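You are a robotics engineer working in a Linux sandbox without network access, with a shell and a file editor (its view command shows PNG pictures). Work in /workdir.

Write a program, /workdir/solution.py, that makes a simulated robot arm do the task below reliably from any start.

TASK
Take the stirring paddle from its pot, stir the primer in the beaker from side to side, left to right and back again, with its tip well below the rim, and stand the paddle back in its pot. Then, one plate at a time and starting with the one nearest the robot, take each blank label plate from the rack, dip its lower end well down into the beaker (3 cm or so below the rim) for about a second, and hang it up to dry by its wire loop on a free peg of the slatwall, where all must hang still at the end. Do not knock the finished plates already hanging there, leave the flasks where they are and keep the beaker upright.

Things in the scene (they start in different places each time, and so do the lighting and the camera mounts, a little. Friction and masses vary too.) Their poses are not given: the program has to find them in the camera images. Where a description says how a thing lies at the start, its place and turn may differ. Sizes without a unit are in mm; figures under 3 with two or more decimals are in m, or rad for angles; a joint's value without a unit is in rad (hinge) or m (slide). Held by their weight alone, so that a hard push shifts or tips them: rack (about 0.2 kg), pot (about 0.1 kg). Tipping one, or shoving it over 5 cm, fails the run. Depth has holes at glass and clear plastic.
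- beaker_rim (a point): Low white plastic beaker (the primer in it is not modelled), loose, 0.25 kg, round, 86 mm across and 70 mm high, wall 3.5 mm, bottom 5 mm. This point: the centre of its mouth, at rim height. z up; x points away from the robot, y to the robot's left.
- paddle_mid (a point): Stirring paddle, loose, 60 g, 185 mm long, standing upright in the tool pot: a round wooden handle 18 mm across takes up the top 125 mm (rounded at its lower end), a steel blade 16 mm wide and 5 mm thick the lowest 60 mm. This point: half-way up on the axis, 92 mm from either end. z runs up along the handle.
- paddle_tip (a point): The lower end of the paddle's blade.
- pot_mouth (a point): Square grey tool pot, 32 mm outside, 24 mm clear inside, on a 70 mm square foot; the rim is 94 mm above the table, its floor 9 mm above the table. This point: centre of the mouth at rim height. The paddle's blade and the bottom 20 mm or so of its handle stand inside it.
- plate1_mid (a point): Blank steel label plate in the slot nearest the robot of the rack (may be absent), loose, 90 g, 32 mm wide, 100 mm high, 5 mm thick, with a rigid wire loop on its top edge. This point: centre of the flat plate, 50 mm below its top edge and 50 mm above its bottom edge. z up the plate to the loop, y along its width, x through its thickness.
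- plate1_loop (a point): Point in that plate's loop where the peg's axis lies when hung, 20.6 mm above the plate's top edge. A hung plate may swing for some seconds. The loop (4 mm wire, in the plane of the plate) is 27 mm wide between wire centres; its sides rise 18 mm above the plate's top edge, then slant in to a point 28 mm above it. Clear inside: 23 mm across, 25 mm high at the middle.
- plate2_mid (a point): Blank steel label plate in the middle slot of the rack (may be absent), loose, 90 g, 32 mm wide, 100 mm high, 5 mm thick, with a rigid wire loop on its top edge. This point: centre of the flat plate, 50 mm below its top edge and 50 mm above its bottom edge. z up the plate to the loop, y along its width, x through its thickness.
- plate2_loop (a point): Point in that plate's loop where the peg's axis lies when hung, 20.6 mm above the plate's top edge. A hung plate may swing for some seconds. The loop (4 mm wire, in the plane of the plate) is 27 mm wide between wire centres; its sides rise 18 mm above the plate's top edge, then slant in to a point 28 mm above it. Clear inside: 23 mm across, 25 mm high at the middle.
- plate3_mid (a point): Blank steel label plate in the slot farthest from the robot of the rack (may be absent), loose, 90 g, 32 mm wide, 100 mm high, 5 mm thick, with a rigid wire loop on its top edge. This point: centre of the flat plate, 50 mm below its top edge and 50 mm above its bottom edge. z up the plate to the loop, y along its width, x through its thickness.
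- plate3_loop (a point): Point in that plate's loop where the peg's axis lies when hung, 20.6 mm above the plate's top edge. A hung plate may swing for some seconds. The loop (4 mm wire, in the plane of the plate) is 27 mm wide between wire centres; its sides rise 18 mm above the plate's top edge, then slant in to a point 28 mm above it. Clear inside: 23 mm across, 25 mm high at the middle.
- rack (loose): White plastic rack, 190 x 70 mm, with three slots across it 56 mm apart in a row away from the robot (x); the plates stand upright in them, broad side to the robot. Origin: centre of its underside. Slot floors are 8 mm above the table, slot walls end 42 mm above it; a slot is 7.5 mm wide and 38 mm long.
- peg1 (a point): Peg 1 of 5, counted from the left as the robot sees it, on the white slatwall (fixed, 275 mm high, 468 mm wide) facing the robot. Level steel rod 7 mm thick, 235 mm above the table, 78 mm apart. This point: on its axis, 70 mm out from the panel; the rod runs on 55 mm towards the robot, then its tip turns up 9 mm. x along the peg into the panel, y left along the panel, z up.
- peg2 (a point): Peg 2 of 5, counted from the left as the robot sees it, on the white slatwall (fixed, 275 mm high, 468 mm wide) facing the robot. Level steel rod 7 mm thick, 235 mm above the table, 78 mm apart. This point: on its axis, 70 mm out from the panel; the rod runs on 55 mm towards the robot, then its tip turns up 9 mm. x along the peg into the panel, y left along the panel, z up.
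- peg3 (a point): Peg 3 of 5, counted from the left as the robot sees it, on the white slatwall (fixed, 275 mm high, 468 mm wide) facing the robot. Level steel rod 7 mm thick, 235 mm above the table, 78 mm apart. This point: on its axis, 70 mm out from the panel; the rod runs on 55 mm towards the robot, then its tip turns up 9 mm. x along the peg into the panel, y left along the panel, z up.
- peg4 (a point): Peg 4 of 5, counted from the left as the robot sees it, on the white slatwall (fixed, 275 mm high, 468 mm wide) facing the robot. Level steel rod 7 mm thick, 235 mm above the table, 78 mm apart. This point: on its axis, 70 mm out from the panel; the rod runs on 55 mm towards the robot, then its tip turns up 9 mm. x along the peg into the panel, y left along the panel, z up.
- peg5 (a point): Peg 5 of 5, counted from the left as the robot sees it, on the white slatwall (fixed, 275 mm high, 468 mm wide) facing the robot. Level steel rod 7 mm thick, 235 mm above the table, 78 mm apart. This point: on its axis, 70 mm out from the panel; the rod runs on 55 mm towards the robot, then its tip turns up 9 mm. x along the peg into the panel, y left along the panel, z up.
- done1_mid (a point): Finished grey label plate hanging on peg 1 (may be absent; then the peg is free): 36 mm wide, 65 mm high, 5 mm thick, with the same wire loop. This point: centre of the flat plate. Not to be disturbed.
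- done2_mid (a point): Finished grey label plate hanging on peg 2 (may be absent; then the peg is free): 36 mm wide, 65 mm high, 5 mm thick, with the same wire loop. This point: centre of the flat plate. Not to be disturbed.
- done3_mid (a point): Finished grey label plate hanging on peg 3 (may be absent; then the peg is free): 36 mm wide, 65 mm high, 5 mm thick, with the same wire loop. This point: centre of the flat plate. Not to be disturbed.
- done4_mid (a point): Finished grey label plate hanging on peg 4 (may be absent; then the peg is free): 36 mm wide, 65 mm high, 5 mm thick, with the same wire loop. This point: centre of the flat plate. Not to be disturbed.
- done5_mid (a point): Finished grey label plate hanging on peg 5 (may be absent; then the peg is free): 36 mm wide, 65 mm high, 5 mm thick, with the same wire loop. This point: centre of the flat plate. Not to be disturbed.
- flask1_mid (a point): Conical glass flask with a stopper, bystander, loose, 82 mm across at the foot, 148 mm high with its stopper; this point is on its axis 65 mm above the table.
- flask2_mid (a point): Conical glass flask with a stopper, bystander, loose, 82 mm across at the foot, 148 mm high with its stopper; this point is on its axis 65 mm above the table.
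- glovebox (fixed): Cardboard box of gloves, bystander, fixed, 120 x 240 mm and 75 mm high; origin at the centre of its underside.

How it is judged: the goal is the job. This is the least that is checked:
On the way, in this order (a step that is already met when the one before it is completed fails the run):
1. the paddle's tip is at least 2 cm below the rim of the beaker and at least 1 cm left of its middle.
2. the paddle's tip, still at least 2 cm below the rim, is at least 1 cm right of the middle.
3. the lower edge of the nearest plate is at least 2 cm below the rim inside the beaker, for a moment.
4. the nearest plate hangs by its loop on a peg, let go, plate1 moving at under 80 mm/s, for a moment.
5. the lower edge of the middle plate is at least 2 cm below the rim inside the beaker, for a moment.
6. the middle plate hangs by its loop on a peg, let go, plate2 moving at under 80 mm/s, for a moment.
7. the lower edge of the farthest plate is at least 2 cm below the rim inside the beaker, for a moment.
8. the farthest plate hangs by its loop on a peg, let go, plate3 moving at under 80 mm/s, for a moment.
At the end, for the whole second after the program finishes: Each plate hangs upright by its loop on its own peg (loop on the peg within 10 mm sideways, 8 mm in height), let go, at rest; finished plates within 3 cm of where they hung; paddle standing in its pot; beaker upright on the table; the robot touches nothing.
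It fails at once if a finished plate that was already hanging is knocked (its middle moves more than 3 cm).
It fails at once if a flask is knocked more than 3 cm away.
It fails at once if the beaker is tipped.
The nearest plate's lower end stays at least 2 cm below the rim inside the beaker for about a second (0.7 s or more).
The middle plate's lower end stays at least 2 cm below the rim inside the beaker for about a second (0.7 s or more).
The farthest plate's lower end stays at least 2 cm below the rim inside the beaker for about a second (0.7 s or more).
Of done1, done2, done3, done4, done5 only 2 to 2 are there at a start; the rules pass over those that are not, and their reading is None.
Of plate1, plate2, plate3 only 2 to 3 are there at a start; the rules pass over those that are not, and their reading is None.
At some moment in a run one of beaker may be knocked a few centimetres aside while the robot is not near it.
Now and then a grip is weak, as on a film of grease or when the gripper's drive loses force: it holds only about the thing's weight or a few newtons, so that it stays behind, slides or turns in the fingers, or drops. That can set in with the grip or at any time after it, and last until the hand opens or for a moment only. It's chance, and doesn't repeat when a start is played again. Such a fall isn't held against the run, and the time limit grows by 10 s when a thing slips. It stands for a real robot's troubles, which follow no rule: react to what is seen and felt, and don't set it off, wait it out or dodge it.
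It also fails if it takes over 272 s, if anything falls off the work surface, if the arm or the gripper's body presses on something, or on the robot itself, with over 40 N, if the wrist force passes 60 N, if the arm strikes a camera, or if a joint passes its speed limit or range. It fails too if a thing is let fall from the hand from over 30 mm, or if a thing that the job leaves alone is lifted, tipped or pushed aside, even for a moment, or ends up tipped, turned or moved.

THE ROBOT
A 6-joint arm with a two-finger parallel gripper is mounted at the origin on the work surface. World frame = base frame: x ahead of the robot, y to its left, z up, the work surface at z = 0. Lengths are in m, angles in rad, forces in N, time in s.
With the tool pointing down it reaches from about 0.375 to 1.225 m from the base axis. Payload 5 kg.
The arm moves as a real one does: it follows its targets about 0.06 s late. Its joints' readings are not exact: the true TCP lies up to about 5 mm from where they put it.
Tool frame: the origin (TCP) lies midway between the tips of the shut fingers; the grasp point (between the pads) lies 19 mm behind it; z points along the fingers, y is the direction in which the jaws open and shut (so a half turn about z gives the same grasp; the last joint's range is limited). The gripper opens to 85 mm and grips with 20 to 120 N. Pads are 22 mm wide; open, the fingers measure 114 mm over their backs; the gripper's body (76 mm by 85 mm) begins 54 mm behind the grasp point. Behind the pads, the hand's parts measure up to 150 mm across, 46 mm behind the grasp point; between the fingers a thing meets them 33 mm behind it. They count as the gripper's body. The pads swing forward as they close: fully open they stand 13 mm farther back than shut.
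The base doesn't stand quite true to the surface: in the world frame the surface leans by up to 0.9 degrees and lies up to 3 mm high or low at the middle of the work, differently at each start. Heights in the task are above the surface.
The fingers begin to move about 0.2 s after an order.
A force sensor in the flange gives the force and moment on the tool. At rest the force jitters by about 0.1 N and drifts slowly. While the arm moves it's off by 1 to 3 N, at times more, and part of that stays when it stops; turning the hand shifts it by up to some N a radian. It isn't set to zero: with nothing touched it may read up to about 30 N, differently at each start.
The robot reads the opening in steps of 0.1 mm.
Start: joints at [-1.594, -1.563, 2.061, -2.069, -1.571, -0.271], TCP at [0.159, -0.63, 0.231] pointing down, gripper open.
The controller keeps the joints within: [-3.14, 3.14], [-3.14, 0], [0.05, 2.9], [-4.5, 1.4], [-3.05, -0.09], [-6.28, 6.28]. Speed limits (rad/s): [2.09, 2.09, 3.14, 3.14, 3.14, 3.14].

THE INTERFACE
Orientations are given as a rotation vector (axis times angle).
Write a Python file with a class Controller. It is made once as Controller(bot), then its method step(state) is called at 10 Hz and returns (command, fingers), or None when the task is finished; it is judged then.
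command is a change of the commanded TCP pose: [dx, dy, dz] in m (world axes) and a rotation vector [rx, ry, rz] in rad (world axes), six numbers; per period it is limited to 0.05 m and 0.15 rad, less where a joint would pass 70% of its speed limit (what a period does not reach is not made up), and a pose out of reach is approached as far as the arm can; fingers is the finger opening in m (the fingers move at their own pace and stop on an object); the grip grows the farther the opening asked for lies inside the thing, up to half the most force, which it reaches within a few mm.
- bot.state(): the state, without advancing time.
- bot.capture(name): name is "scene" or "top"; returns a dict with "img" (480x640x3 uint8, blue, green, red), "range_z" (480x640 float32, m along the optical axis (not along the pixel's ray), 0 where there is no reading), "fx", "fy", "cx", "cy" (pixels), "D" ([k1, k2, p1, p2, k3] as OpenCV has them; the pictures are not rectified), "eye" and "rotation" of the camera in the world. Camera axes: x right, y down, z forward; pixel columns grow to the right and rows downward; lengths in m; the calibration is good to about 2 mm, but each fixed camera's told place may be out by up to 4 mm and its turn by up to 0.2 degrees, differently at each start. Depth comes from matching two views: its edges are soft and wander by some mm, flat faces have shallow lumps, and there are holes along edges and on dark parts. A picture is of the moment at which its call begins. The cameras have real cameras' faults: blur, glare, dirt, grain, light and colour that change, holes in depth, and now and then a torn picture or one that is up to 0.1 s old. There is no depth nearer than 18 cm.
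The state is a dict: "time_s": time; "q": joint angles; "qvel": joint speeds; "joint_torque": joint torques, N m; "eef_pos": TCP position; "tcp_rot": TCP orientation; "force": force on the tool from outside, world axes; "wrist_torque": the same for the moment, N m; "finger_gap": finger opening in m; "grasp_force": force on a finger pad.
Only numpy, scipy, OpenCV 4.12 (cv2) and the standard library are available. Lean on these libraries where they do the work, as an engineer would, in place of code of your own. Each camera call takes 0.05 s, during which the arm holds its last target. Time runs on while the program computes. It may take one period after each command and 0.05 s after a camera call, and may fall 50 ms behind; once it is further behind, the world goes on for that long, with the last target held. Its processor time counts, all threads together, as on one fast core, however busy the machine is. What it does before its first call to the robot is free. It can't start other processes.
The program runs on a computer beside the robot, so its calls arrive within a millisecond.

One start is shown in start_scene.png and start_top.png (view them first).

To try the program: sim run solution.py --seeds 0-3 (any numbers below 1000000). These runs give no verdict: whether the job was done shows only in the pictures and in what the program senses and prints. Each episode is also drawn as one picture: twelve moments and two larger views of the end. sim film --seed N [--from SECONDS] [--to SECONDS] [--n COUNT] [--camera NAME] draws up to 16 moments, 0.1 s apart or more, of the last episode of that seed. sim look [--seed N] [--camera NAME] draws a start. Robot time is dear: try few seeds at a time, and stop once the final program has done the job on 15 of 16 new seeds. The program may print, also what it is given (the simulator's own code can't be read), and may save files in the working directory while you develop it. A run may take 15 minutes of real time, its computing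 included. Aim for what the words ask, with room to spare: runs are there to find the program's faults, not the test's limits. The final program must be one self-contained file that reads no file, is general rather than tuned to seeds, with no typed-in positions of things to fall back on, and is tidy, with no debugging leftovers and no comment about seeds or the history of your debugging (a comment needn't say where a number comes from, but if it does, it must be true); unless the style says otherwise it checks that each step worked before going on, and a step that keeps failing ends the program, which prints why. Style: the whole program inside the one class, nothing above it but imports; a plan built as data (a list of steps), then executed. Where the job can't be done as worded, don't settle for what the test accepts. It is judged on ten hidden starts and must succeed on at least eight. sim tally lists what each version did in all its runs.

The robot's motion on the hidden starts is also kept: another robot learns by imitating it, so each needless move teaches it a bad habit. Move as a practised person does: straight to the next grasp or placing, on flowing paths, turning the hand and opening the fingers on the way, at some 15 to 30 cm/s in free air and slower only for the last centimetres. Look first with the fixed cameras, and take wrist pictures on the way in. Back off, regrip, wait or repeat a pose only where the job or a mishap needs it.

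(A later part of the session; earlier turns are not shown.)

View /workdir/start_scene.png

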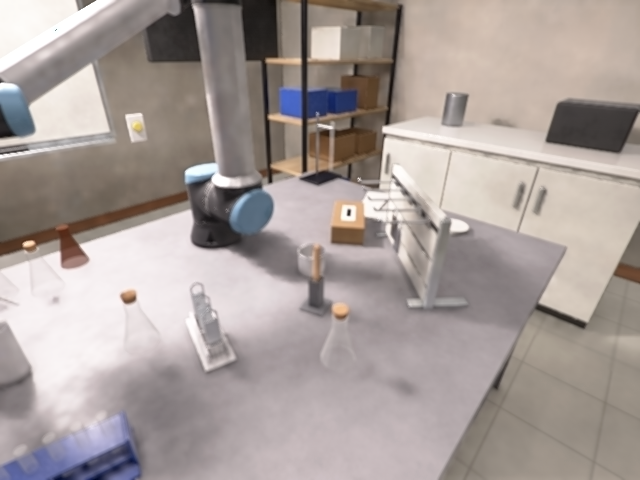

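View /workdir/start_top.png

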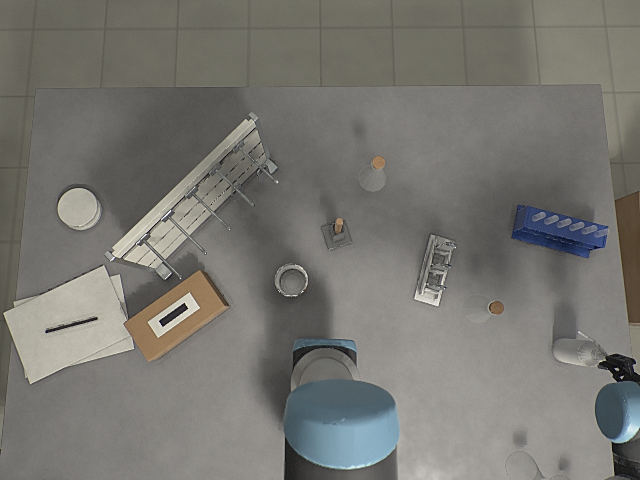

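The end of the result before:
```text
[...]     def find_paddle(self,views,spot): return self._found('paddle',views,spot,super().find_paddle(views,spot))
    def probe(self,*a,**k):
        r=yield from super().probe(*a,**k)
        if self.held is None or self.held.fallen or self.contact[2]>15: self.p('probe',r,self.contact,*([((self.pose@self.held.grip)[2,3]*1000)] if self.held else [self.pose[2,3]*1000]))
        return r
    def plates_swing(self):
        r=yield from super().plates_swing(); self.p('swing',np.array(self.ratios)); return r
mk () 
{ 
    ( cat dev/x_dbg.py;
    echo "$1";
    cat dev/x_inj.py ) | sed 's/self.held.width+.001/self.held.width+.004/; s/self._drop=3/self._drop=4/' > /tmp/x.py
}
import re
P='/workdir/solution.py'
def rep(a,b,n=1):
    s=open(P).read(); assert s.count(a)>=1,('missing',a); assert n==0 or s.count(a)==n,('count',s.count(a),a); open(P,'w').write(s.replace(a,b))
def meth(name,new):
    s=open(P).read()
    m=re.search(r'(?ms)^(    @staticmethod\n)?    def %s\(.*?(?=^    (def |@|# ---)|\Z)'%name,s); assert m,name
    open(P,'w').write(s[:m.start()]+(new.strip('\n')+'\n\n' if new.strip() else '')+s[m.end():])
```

```bash
cd /workdir; cp solution.py dev/solution_before_cleanup.py; cat > /tmp/e.py <<'EOF'
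import sys
sys.path.insert(0,'/workdir/dev'); from ed import *
rep('''        self.track_beaker([top, self.look("scene")])
        grip =''','''        if not thing.fallen:
            self.track_beaker([top, self.look("scene")])
        grip =''')
rep('''            points = points[np.linalg.norm(points[:, :2] - near[:2, 3], axis=1) < 0.15]
            points = points[self.distances(points, self.solids(["beaker"])).min(1) > 0.008]
''','''            hand = ("hand", self.pose @ self.frame(0, 0, -0.08), (0.02, 0.04, 0.08), 0)
            points = points[np.linalg.norm(points[:, :2] - near[:2, 3], axis=1) < 0.15]
            points = points[self.distances(points, self.solids(["beaker"]) + [hand]).min(1) > 0.008]
''')
rep('''        centre = (np.array(np.unravel_index(np.argmax(votes), votes.shape)) + 0.5) * self.CELL + self.AREA[::2]
''','''        centre = (np.array(np.unravel_index(np.argmax(votes), votes.shape)) + 0.5) * self.CELL + self.AREA[::2]
        if near is not None and np.linalg.norm(centre - near[:2, 3]) > 0.125:
            return near
''')
rep('''        self.fits = fit.fun, fit.x
''','')
rep('''        self.fits = fits
''','')
rep('''        self.ratios = ratios
''','')
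rep('''        blades = self.new_contrast(views)(blade, ends) * (1 + ends[:, 2, 2]) * (ends[:, 2, 3] > -0.01)
        return ends[np.argmax(blades)]''','''        blades = self.new_contrast(views)(blade, ends) * (1 + ends[:, 2, 2]) * (ends[:, 2, 3] > -0.03)
        pose = ends[np.argmax(blades)]
        return pose @ self.frame(0, 0, max(-pose[2, 3], 0) / max(pose[2, 2], 0.5))''')
rep('''            if np.linalg.norm(force) > self.BUMP * (1 if number > 3 else 2.5):''',
'''            # The sensor's error grows while the hand turns, and a contact just left may linger in it.
            if np.linalg.norm(force) > self.BUMP * (2.5 if number <= 3 else 1.4 if leg == "route" else 1):''')
rep('''                yield from range(2 if np.linalg.norm(force) > 2 * self.BUMP else 0)
''','''                if np.linalg.norm(force) > 2 * self.BUMP:
                    yield from self.wait(2, strict=False)
''')
meth('wait','''
    def wait(self, periods, strict=True):
        for _ in range(periods):
            yield
            self.check_grip(strict)
''')
rep('self.check_grip(False)','self.check_grip(strict=False)')
rep('''            for self.opening in plate.width + np.linspace(-0.003, 0.001, 25):
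                yield''','''            for slack in np.linspace(-0.003, 0.001, 25):
                self.opening = plate.width + slack
                yield''')
rep('''            placed = lambda model: model @ poses[:, :3, :3].swapaxes(1, 2) + poses[:, None, :3, 3]
''','')
rep('placed(face)','self.placed(poses, face)')
rep('placed(corners)','self.placed(poses, corners)')
rep('''        centres = balls[:, :3] @ poses[:, :3, :3].swapaxes(1, 2) + poses[:, None, :3, 3]''','''        centres = self.placed(poses, balls[:, :3])''')
rep('''    @staticmethod
    def grid(''','''    @staticmethod
    def placed(poses, points):
        """The points as each of the poses places them."""
        return points @ poses[:, :3, :3].swapaxes(1, 2) + poses[:, None, :3, 3]

    @staticmethod
    def grid(''')
meth('new_thing','''
    @staticmethod
    def new_thing(name, kind, width, length, pose):
        return SimpleNamespace(
            name=name, kind=kind, width=width, length=length,
            pose=pose,          # where it rests; None while carried or lost
            grip=None,          # its pose in the hand
            peg=None,           # y of the peg chosen for it
            fallen=False,       # it no longer stands as it was put
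            unsure=False,       # it may stick out of the fingers more or less than believed
            askew=False,        # it may have turned in the fingers
            crosswise=False)    # it is held too far across its length to be stood up
''')
meth('in_pot','''
    def in_pot(self, paddle):
        if paddle.pose is None:
            return False
        mouth = self.apply(self.pot, (0, 0, self.POT_RIM))
        return np.linalg.norm(self.apply(paddle.pose, (0, 0, self.POT_RIM - self.POT_FLOOR)) - mouth) < 0.02
''')
EOF
python3 /tmp/e.py; awk 'length>120{print FILENAME":"FNR": "length": "$0}' solution.py; python3 -m pyflakes solution.py 2>&1 | head; sim tally | tail -30
```

```text
solution.py:122: 123:         self.boxes = [cv2.minAreaRect(blob[:, :2].copy()) for blob in self.find_wood([top], 0.06, 0.09) if len(blob) > 800]
solution.py:297: 127:         way_in = [end_at(high), end_at(high - 0.01)] if thing.unsure else [end_at(high), end_at(low + 0.01), end_at(low, left)]
solution.py:396: 122:         layers = [cv2.GaussianBlur(layer, (0, 0), 1.2) for layer in (self.shade(scene), 2 * wood, np.float32(0.3) * near)]
solution.py:404: 131:             u, v, _ = self.project(scene, self.apply(pose_of(params), axis) + np.multiply.outer([-0.013, 0, 0.013], side)[:, None])
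solution.py:415: 125:         gaps = self.behind(scene, self.apply(seen, self.grid([-0.002, 0.002], [-0.002, 0.002], np.linspace(0.07, 0.11, 12))))
solution.py:524: 125:             inside = cv2.fillConvexPoly(np.zeros(frames[0]["depth"].shape, np.uint8), cv2.convexHull(corners), 1)[window] > 0
solution.py:591: 121:         """Grasp across the y of a thing at `pose`, tilted from its length; and whether the fingertips meet the table."""
solution.py:640: 135:             lying = self.frame(x, y, 0.003 if thing.kind == "plate" else 0.009, turn) @ self.pitch(np.pi / 2) @ self.frame(0, 0, -0.06)
solution.py:649: 132:                                   self.clearances([hand, self.raised(hand, 0.04)], thing.width + 0.02, solids, thing).min(0)])[None]
solution.py:651: 130:             options.append((3 * np.linalg.norm((hand - self.pose)[:3, 3]) + 0.3 * self.angle(hand, self.pose), clearances, place))
solution.py:776: 121:         to_table = (centres[:, fingers:, 2] - balls[fingers:, 3] + 0.01 * (np.arange(fingers, len(balls)) < hand)).min(1)
solution.py:1169: 123:             past = np.mean([np.nan_to_num(np.clip(self.behind(view, self.placed(poses, face)) / 0.015 - 0.3, 0, 1)).mean(1)
solution.py:1183: 124:             for bounds, bonus in ((flat, 0.1), (leaning, 0)) if np.percentile(points[:, 2], 90) > 0.012 else ((flat, 0.1),):
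solution.py:1184: 122:                 fit = optimize.differential_evolution(misfit, bounds, (points, weight), popsize=15, maxiter=70, tol=0.002,
solution.py:1222: 132:                 cost += 0.3 * np.clip(gaps / 0.02, 0, 1).mean(1) - (ndimage.map_coordinates(image, [v, u], order=1) * signs).mean(1)
version 1, dev/cap.py: 2 runs, on seeds 0-1; peak wrist force 0 N, highest fall 0 mm, largest shift of a thing to be left alone 0 mm
version 2, dev/cap.py: 14 runs, on seeds 2-15; peak wrist force 0 N, highest fall 0 mm, largest shift of a thing to be left alone 0 mm
version 3, dev/_run.py: 4 runs, on seeds 0-3; peak wrist force 64 N, highest fall 0 mm, largest shift of a thing to be left alone 1 mm
version 4, dev/_run.py: 2 runs, on seeds 4-5; peak wrist force 71 N, highest fall 4 mm, largest shift of a thing to be left alone 0 mm
version 5, dev/_run.py: 4 runs, on seeds 6-9; peak wrist force 0 N, highest fall 0 mm, largest shift of a thing to be left alone 0 mm
version 6, dev/_run.py: 4 runs, on seeds 6-9; peak wrist force 16 N, highest fall 0 mm, largest shift of a thing to be left alone 0 mm
version 7, dev/_run.py: 2 runs, on seeds 10-11; peak wrist force 29 N, highest fall 83 mm, largest shift of a thing to be left alone 0 mm
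version 8, dev/_run.py: 6 runs, on seeds 10-15; peak wrist force 47 N, highest fall 112 mm, largest shift of a thing to be left alone 2 mm
version 9, dev/_run.py: 4 runs, on seeds 10-13; peak wrist force 30 N, highest fall 84 mm, largest shift of a thing to be left alone 0 mm
version 10, dev/_run.py: 6 runs, on seeds 16-21; peak wrist force 59 N, highest fall 106 mm, largest shift of a thing to be left alone 0 mm
version 11, dev/_run.py: 8 runs, on seeds 22-29; peak wrist force 70 N, highest fall 115 mm, largest shift of a thing to be left alone 0 mm
version 12, dev/_run.py: 4 runs, on seeds 22-25; peak wrist force 17 N, highest fall 95 mm, largest shift of a thing to be left alone 0 mm
The program as it stands hasn't run.
```

```bash
cd /workdir; cat > /tmp/e.py <<'EOF'
import sys
sys.path.insert(0,'/workdir/dev'); from ed import *
rep('''        self.boxes = [cv2.minAreaRect(blob[:, :2].copy()) for blob in self.find_wood([top], 0.06, 0.09) if len(blob) > 800]''',
'''        self.boxes = [cv2.minAreaRect(blob[:, :2].copy())
                      for blob in self.find_wood([top], 0.06, 0.09) if len(blob) > 800]''')
rep('''        way_in = [end_at(high), end_at(high - 0.01)] if thing.unsure else [end_at(high), end_at(low + 0.01), end_at(low, left)]''',
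'''        way_in = [end_at(high)] + ([end_at(high - 0.01)] if thing.unsure else [end_at(low + 0.01), end_at(low, left)])''')
rep('''        layers = [cv2.GaussianBlur(layer, (0, 0), 1.2) for layer in (self.shade(scene), 2 * wood, np.float32(0.3) * near)]
        axis = self.grid([0], [0], np.linspace(-0.145, -0.03, 40))
''','''        layers = [cv2.GaussianBlur(layer, (0, 0), 1.2)
                  for layer in (self.shade(scene), 2 * wood, np.float32(0.3) * near)]
        axis = self.grid([0], [0], np.linspace(-0.145, -0.03, 40))
        beside = np.outer([-0.013, 0, 0.013], side)[:, None]
''')
rep('''self.apply(pose_of(params), axis) + np.multiply.outer([-0.013, 0, 0.013], side)[:, None])''','''self.apply(pose_of(params), axis) + beside)''')
rep('''        gaps = self.behind(scene, self.apply(seen, self.grid([-0.002, 0.002], [-0.002, 0.002], np.linspace(0.07, 0.11, 12))))''',
'''        handle = self.grid([-0.002, 0.002], [-0.002, 0.002], np.linspace(0.07, 0.11, 12))
        gaps = self.behind(scene, self.apply(seen, handle))''')
rep('''            inside = cv2.fillConvexPoly(np.zeros(frames[0]["depth"].shape, np.uint8), cv2.convexHull(corners), 1)[window] > 0''',
'''            mask = np.zeros(frames[0]["depth"].shape, np.uint8)
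            inside = cv2.fillConvexPoly(mask, cv2.convexHull(corners), 1)[window] > 0''')
rep('''"""Grasp across the y of a thing at `pose`, tilted from its length; and whether the fingertips meet the table."""''',
'''"""Grasp across the y of a thing at `pose`, tilted from its length; and whether the tips meet the table."""''')
rep('''        height = 0.085 if thing.kind == "plate" else 0.145
''','''        height, level = (0.085, 0.003) if thing.kind == "plate" else (0.145, 0.009)
''')
rep('''self.frame(x, y, 0.003 if thing.kind == "plate" else 0.009, turn)''','self.frame(x, y, level, turn)')
rep('''                return np.hstack([self.clearances(self.approach(grasp), thing.width + 0.03, solids).min(0),
                                  self.clearances([hand, self.raised(hand, 0.04)], thing.width + 0.02, solids, thing).min(0)])[None]

            options.append((3 * np.linalg.norm((hand - self.pose)[:3, 3]) + 0.3 * self.angle(hand, self.pose), clearances, place))''',
'''                taking = self.clearances(self.approach(grasp), thing.width + 0.03, solids)
                laying = self.clearances([hand, self.raised(hand, 0.04)], thing.width + 0.02, solids, thing)
                return np.hstack([taking.min(0), laying.min(0)])[None]

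            cost = 3 * np.linalg.norm((hand - self.pose)[:3, 3]) + 0.3 * self.angle(hand, self.pose)
            options.append((cost, clearances, place))''')
rep('''        to_table = (centres[:, fingers:, 2] - balls[fingers:, 3] + 0.01 * (np.arange(fingers, len(balls)) < hand)).min(1)''',
'''        allowance = 0.01 * (np.arange(len(balls)) < hand)
        to_table = (centres[..., 2] - balls[:, 3] + allowance)[:, fingers:].min(1)''')
rep('''            past = np.mean([np.nan_to_num(np.clip(self.behind(view, self.placed(poses, face)) / 0.015 - 0.3, 0, 1)).mean(1)
                            for view in views], 0)''','''            gaps = np.array([self.behind(view, self.placed(poses, face)) for view in views])
            past = np.nan_to_num(np.clip(gaps / 0.015 - 0.3, 0, 1)).mean((0, 2))''')
rep('''            for bounds, bonus in ((flat, 0.1), (leaning, 0)) if np.percentile(points[:, 2], 90) > 0.012 else ((flat, 0.1),):
                fit = optimize.differential_evolution(misfit, bounds, (points, weight), popsize=15, maxiter=70, tol=0.002,
                                                      polish=False, vectorized=True, updating="deferred", rng=0)''',
'''            stands_out = np.percentile(points[:, 2], 90) > 0.012
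            for bounds, bonus in [(flat, 0.1), (leaning, 0)] if stands_out else [(flat, 0.1)]:
                fit = optimize.differential_evolution(misfit, bounds, (points, weight), popsize=15, maxiter=70, rng=0,
                                                      tol=0.002, polish=False, vectorized=True, updating="deferred")''')
rep('''                cost += 0.3 * np.clip(gaps / 0.02, 0, 1).mean(1) - (ndimage.map_coordinates(image, [v, u], order=1) * signs).mean(1)''',
'''                cost += 0.3 * np.clip(gaps / 0.02, 0, 1).mean(1)
                cost -= (ndimage.map_coordinates(image, [v, u], order=1) * signs).mean(1)''')
rep('''        stations = np.linspace(-0.058, 0.058, 24)
        signs = np.r_[np.ones(24), -np.ones(4)]
        stations = np.r_[stations, -0.072, -0.068, 0.068, 0.072]''','''        # Wood is expected at the first 24 stations along the line, and none at the four beyond the handle's ends.
        stations = np.r_[np.linspace(-0.058, 0.058, 24), -0.072, -0.068, 0.068, 0.072]
        signs = np.r_[np.ones(24), -np.ones(4)]''')
rep('''    def finish(self, _):
        """Withdraw, and wait until the plates hang still."""
        if any(plate.askew for plate in self.plates):''','''    def finish(self, _):
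        """Withdraw, and wait until the plates hang still."""
        if self.way_out is None or any(plate.askew for plate in self.plates):''')
EOF
python3 /tmp/e.py; awk 'length>120{print FNR": "length}' solution.py; tail -c 100 solution.py | od -c | tail -3
python3 - <<'EOF'
import re,ast
s=open('/workdir/solution.py').read().rstrip('\n')+'\n'; open('/workdir/solution.py','w').write(s)
t=ast.parse(s)
for n in ast.walk(t):
    if isinstance(n,ast.FunctionDef) and len(re.findall(r'\b'+n.name+r'\b',s))<2: print('unused',n.name)
    if isinstance(n,ast.FunctionDef):
        st={x.id for x in ast.walk(n) if isinstance(x,ast.Name) and isinstance(x.ctx,ast.Store)}|{a.arg for a in n.args.args}
        ld={x.id for x in ast.walk(n) if isinstance(x,ast.Name) and isinstance(x.ctx,ast.Load)}
        if st-ld-{'_'}: print(n.name,st-ld-{'_'})
for c in set(re.findall(r'\b[A-Z][A-Z_]{2,}\b',s)):
    if len(re.findall(r'\b'+c+r'\b',s))<2: print('const',c)
for c in set(re.findall(r'self\.(\w+)',s)):
    if len(re.findall(r'\b'+c+r'\b',s))<2: print('attr',c)
EOF
sim run solution.py --seeds 100-103
```

```text
0000120   s   h   a   p   e   (   p   i   e   c   e   s   ,       6   ,
0000140       3   )  \n
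0000144
unused __init__
wrist {'self'}
const MORPH_OPEN
const ZYZ
seed 100: ran (49.07 s, 0.17 s of it while the program computed)
  peaks (forces smoothed over 0.04 s; joint_speed as a share of its limit): {'wrist_N': 11.23, 'joint_speed': 0.27}
  printed:
    15.2 s, dip plate 1: the grip has gone weak
    job done
seed 101: ran (43.71 s, 0.16 s of it while the program computed)
  peaks (forces smoothed over 0.04 s; joint_speed as a share of its limit): {'wrist_N': 8.59, 'joint_speed': 0.23}
  printed:
    9.2 s, stand paddle: the paddle may have shifted in the fingers
    job done
seed 102: ran (41.79 s, 0.14 s of it while the program computed)
  peaks (forces smoothed over 0.04 s; joint_speed as a share of its limit): {'wrist_N': 8.53, 'joint_speed': 0.35}
  printed:
    28.3 s, dip plate 3: the grip has gone weak
    job done
seed 103: ran (41.11 s, 0.16 s of it while the program computed)
  peaks (forces smoothed over 0.04 s; joint_speed as a share of its limit): {'wrist_N': 13.74, 'joint_speed': 0.29}
  printed:
    job done
seed 100 drawn, picture: /workdir/pics/film_64_100.png
seed 101 drawn, picture: /workdir/pics/film_64_101.png
seed 102 drawn, picture: /workdir/pics/film_64_102.png
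seed 103 drawn, picture: /workdir/pics/film_64_103.png
4 run
```

View /workdir/pics/film_64_100.png

View /workdir/pics/film_64_101.png

View /workdir/pics/film_64_102.png

View /workdir/pics/film_64_103.png

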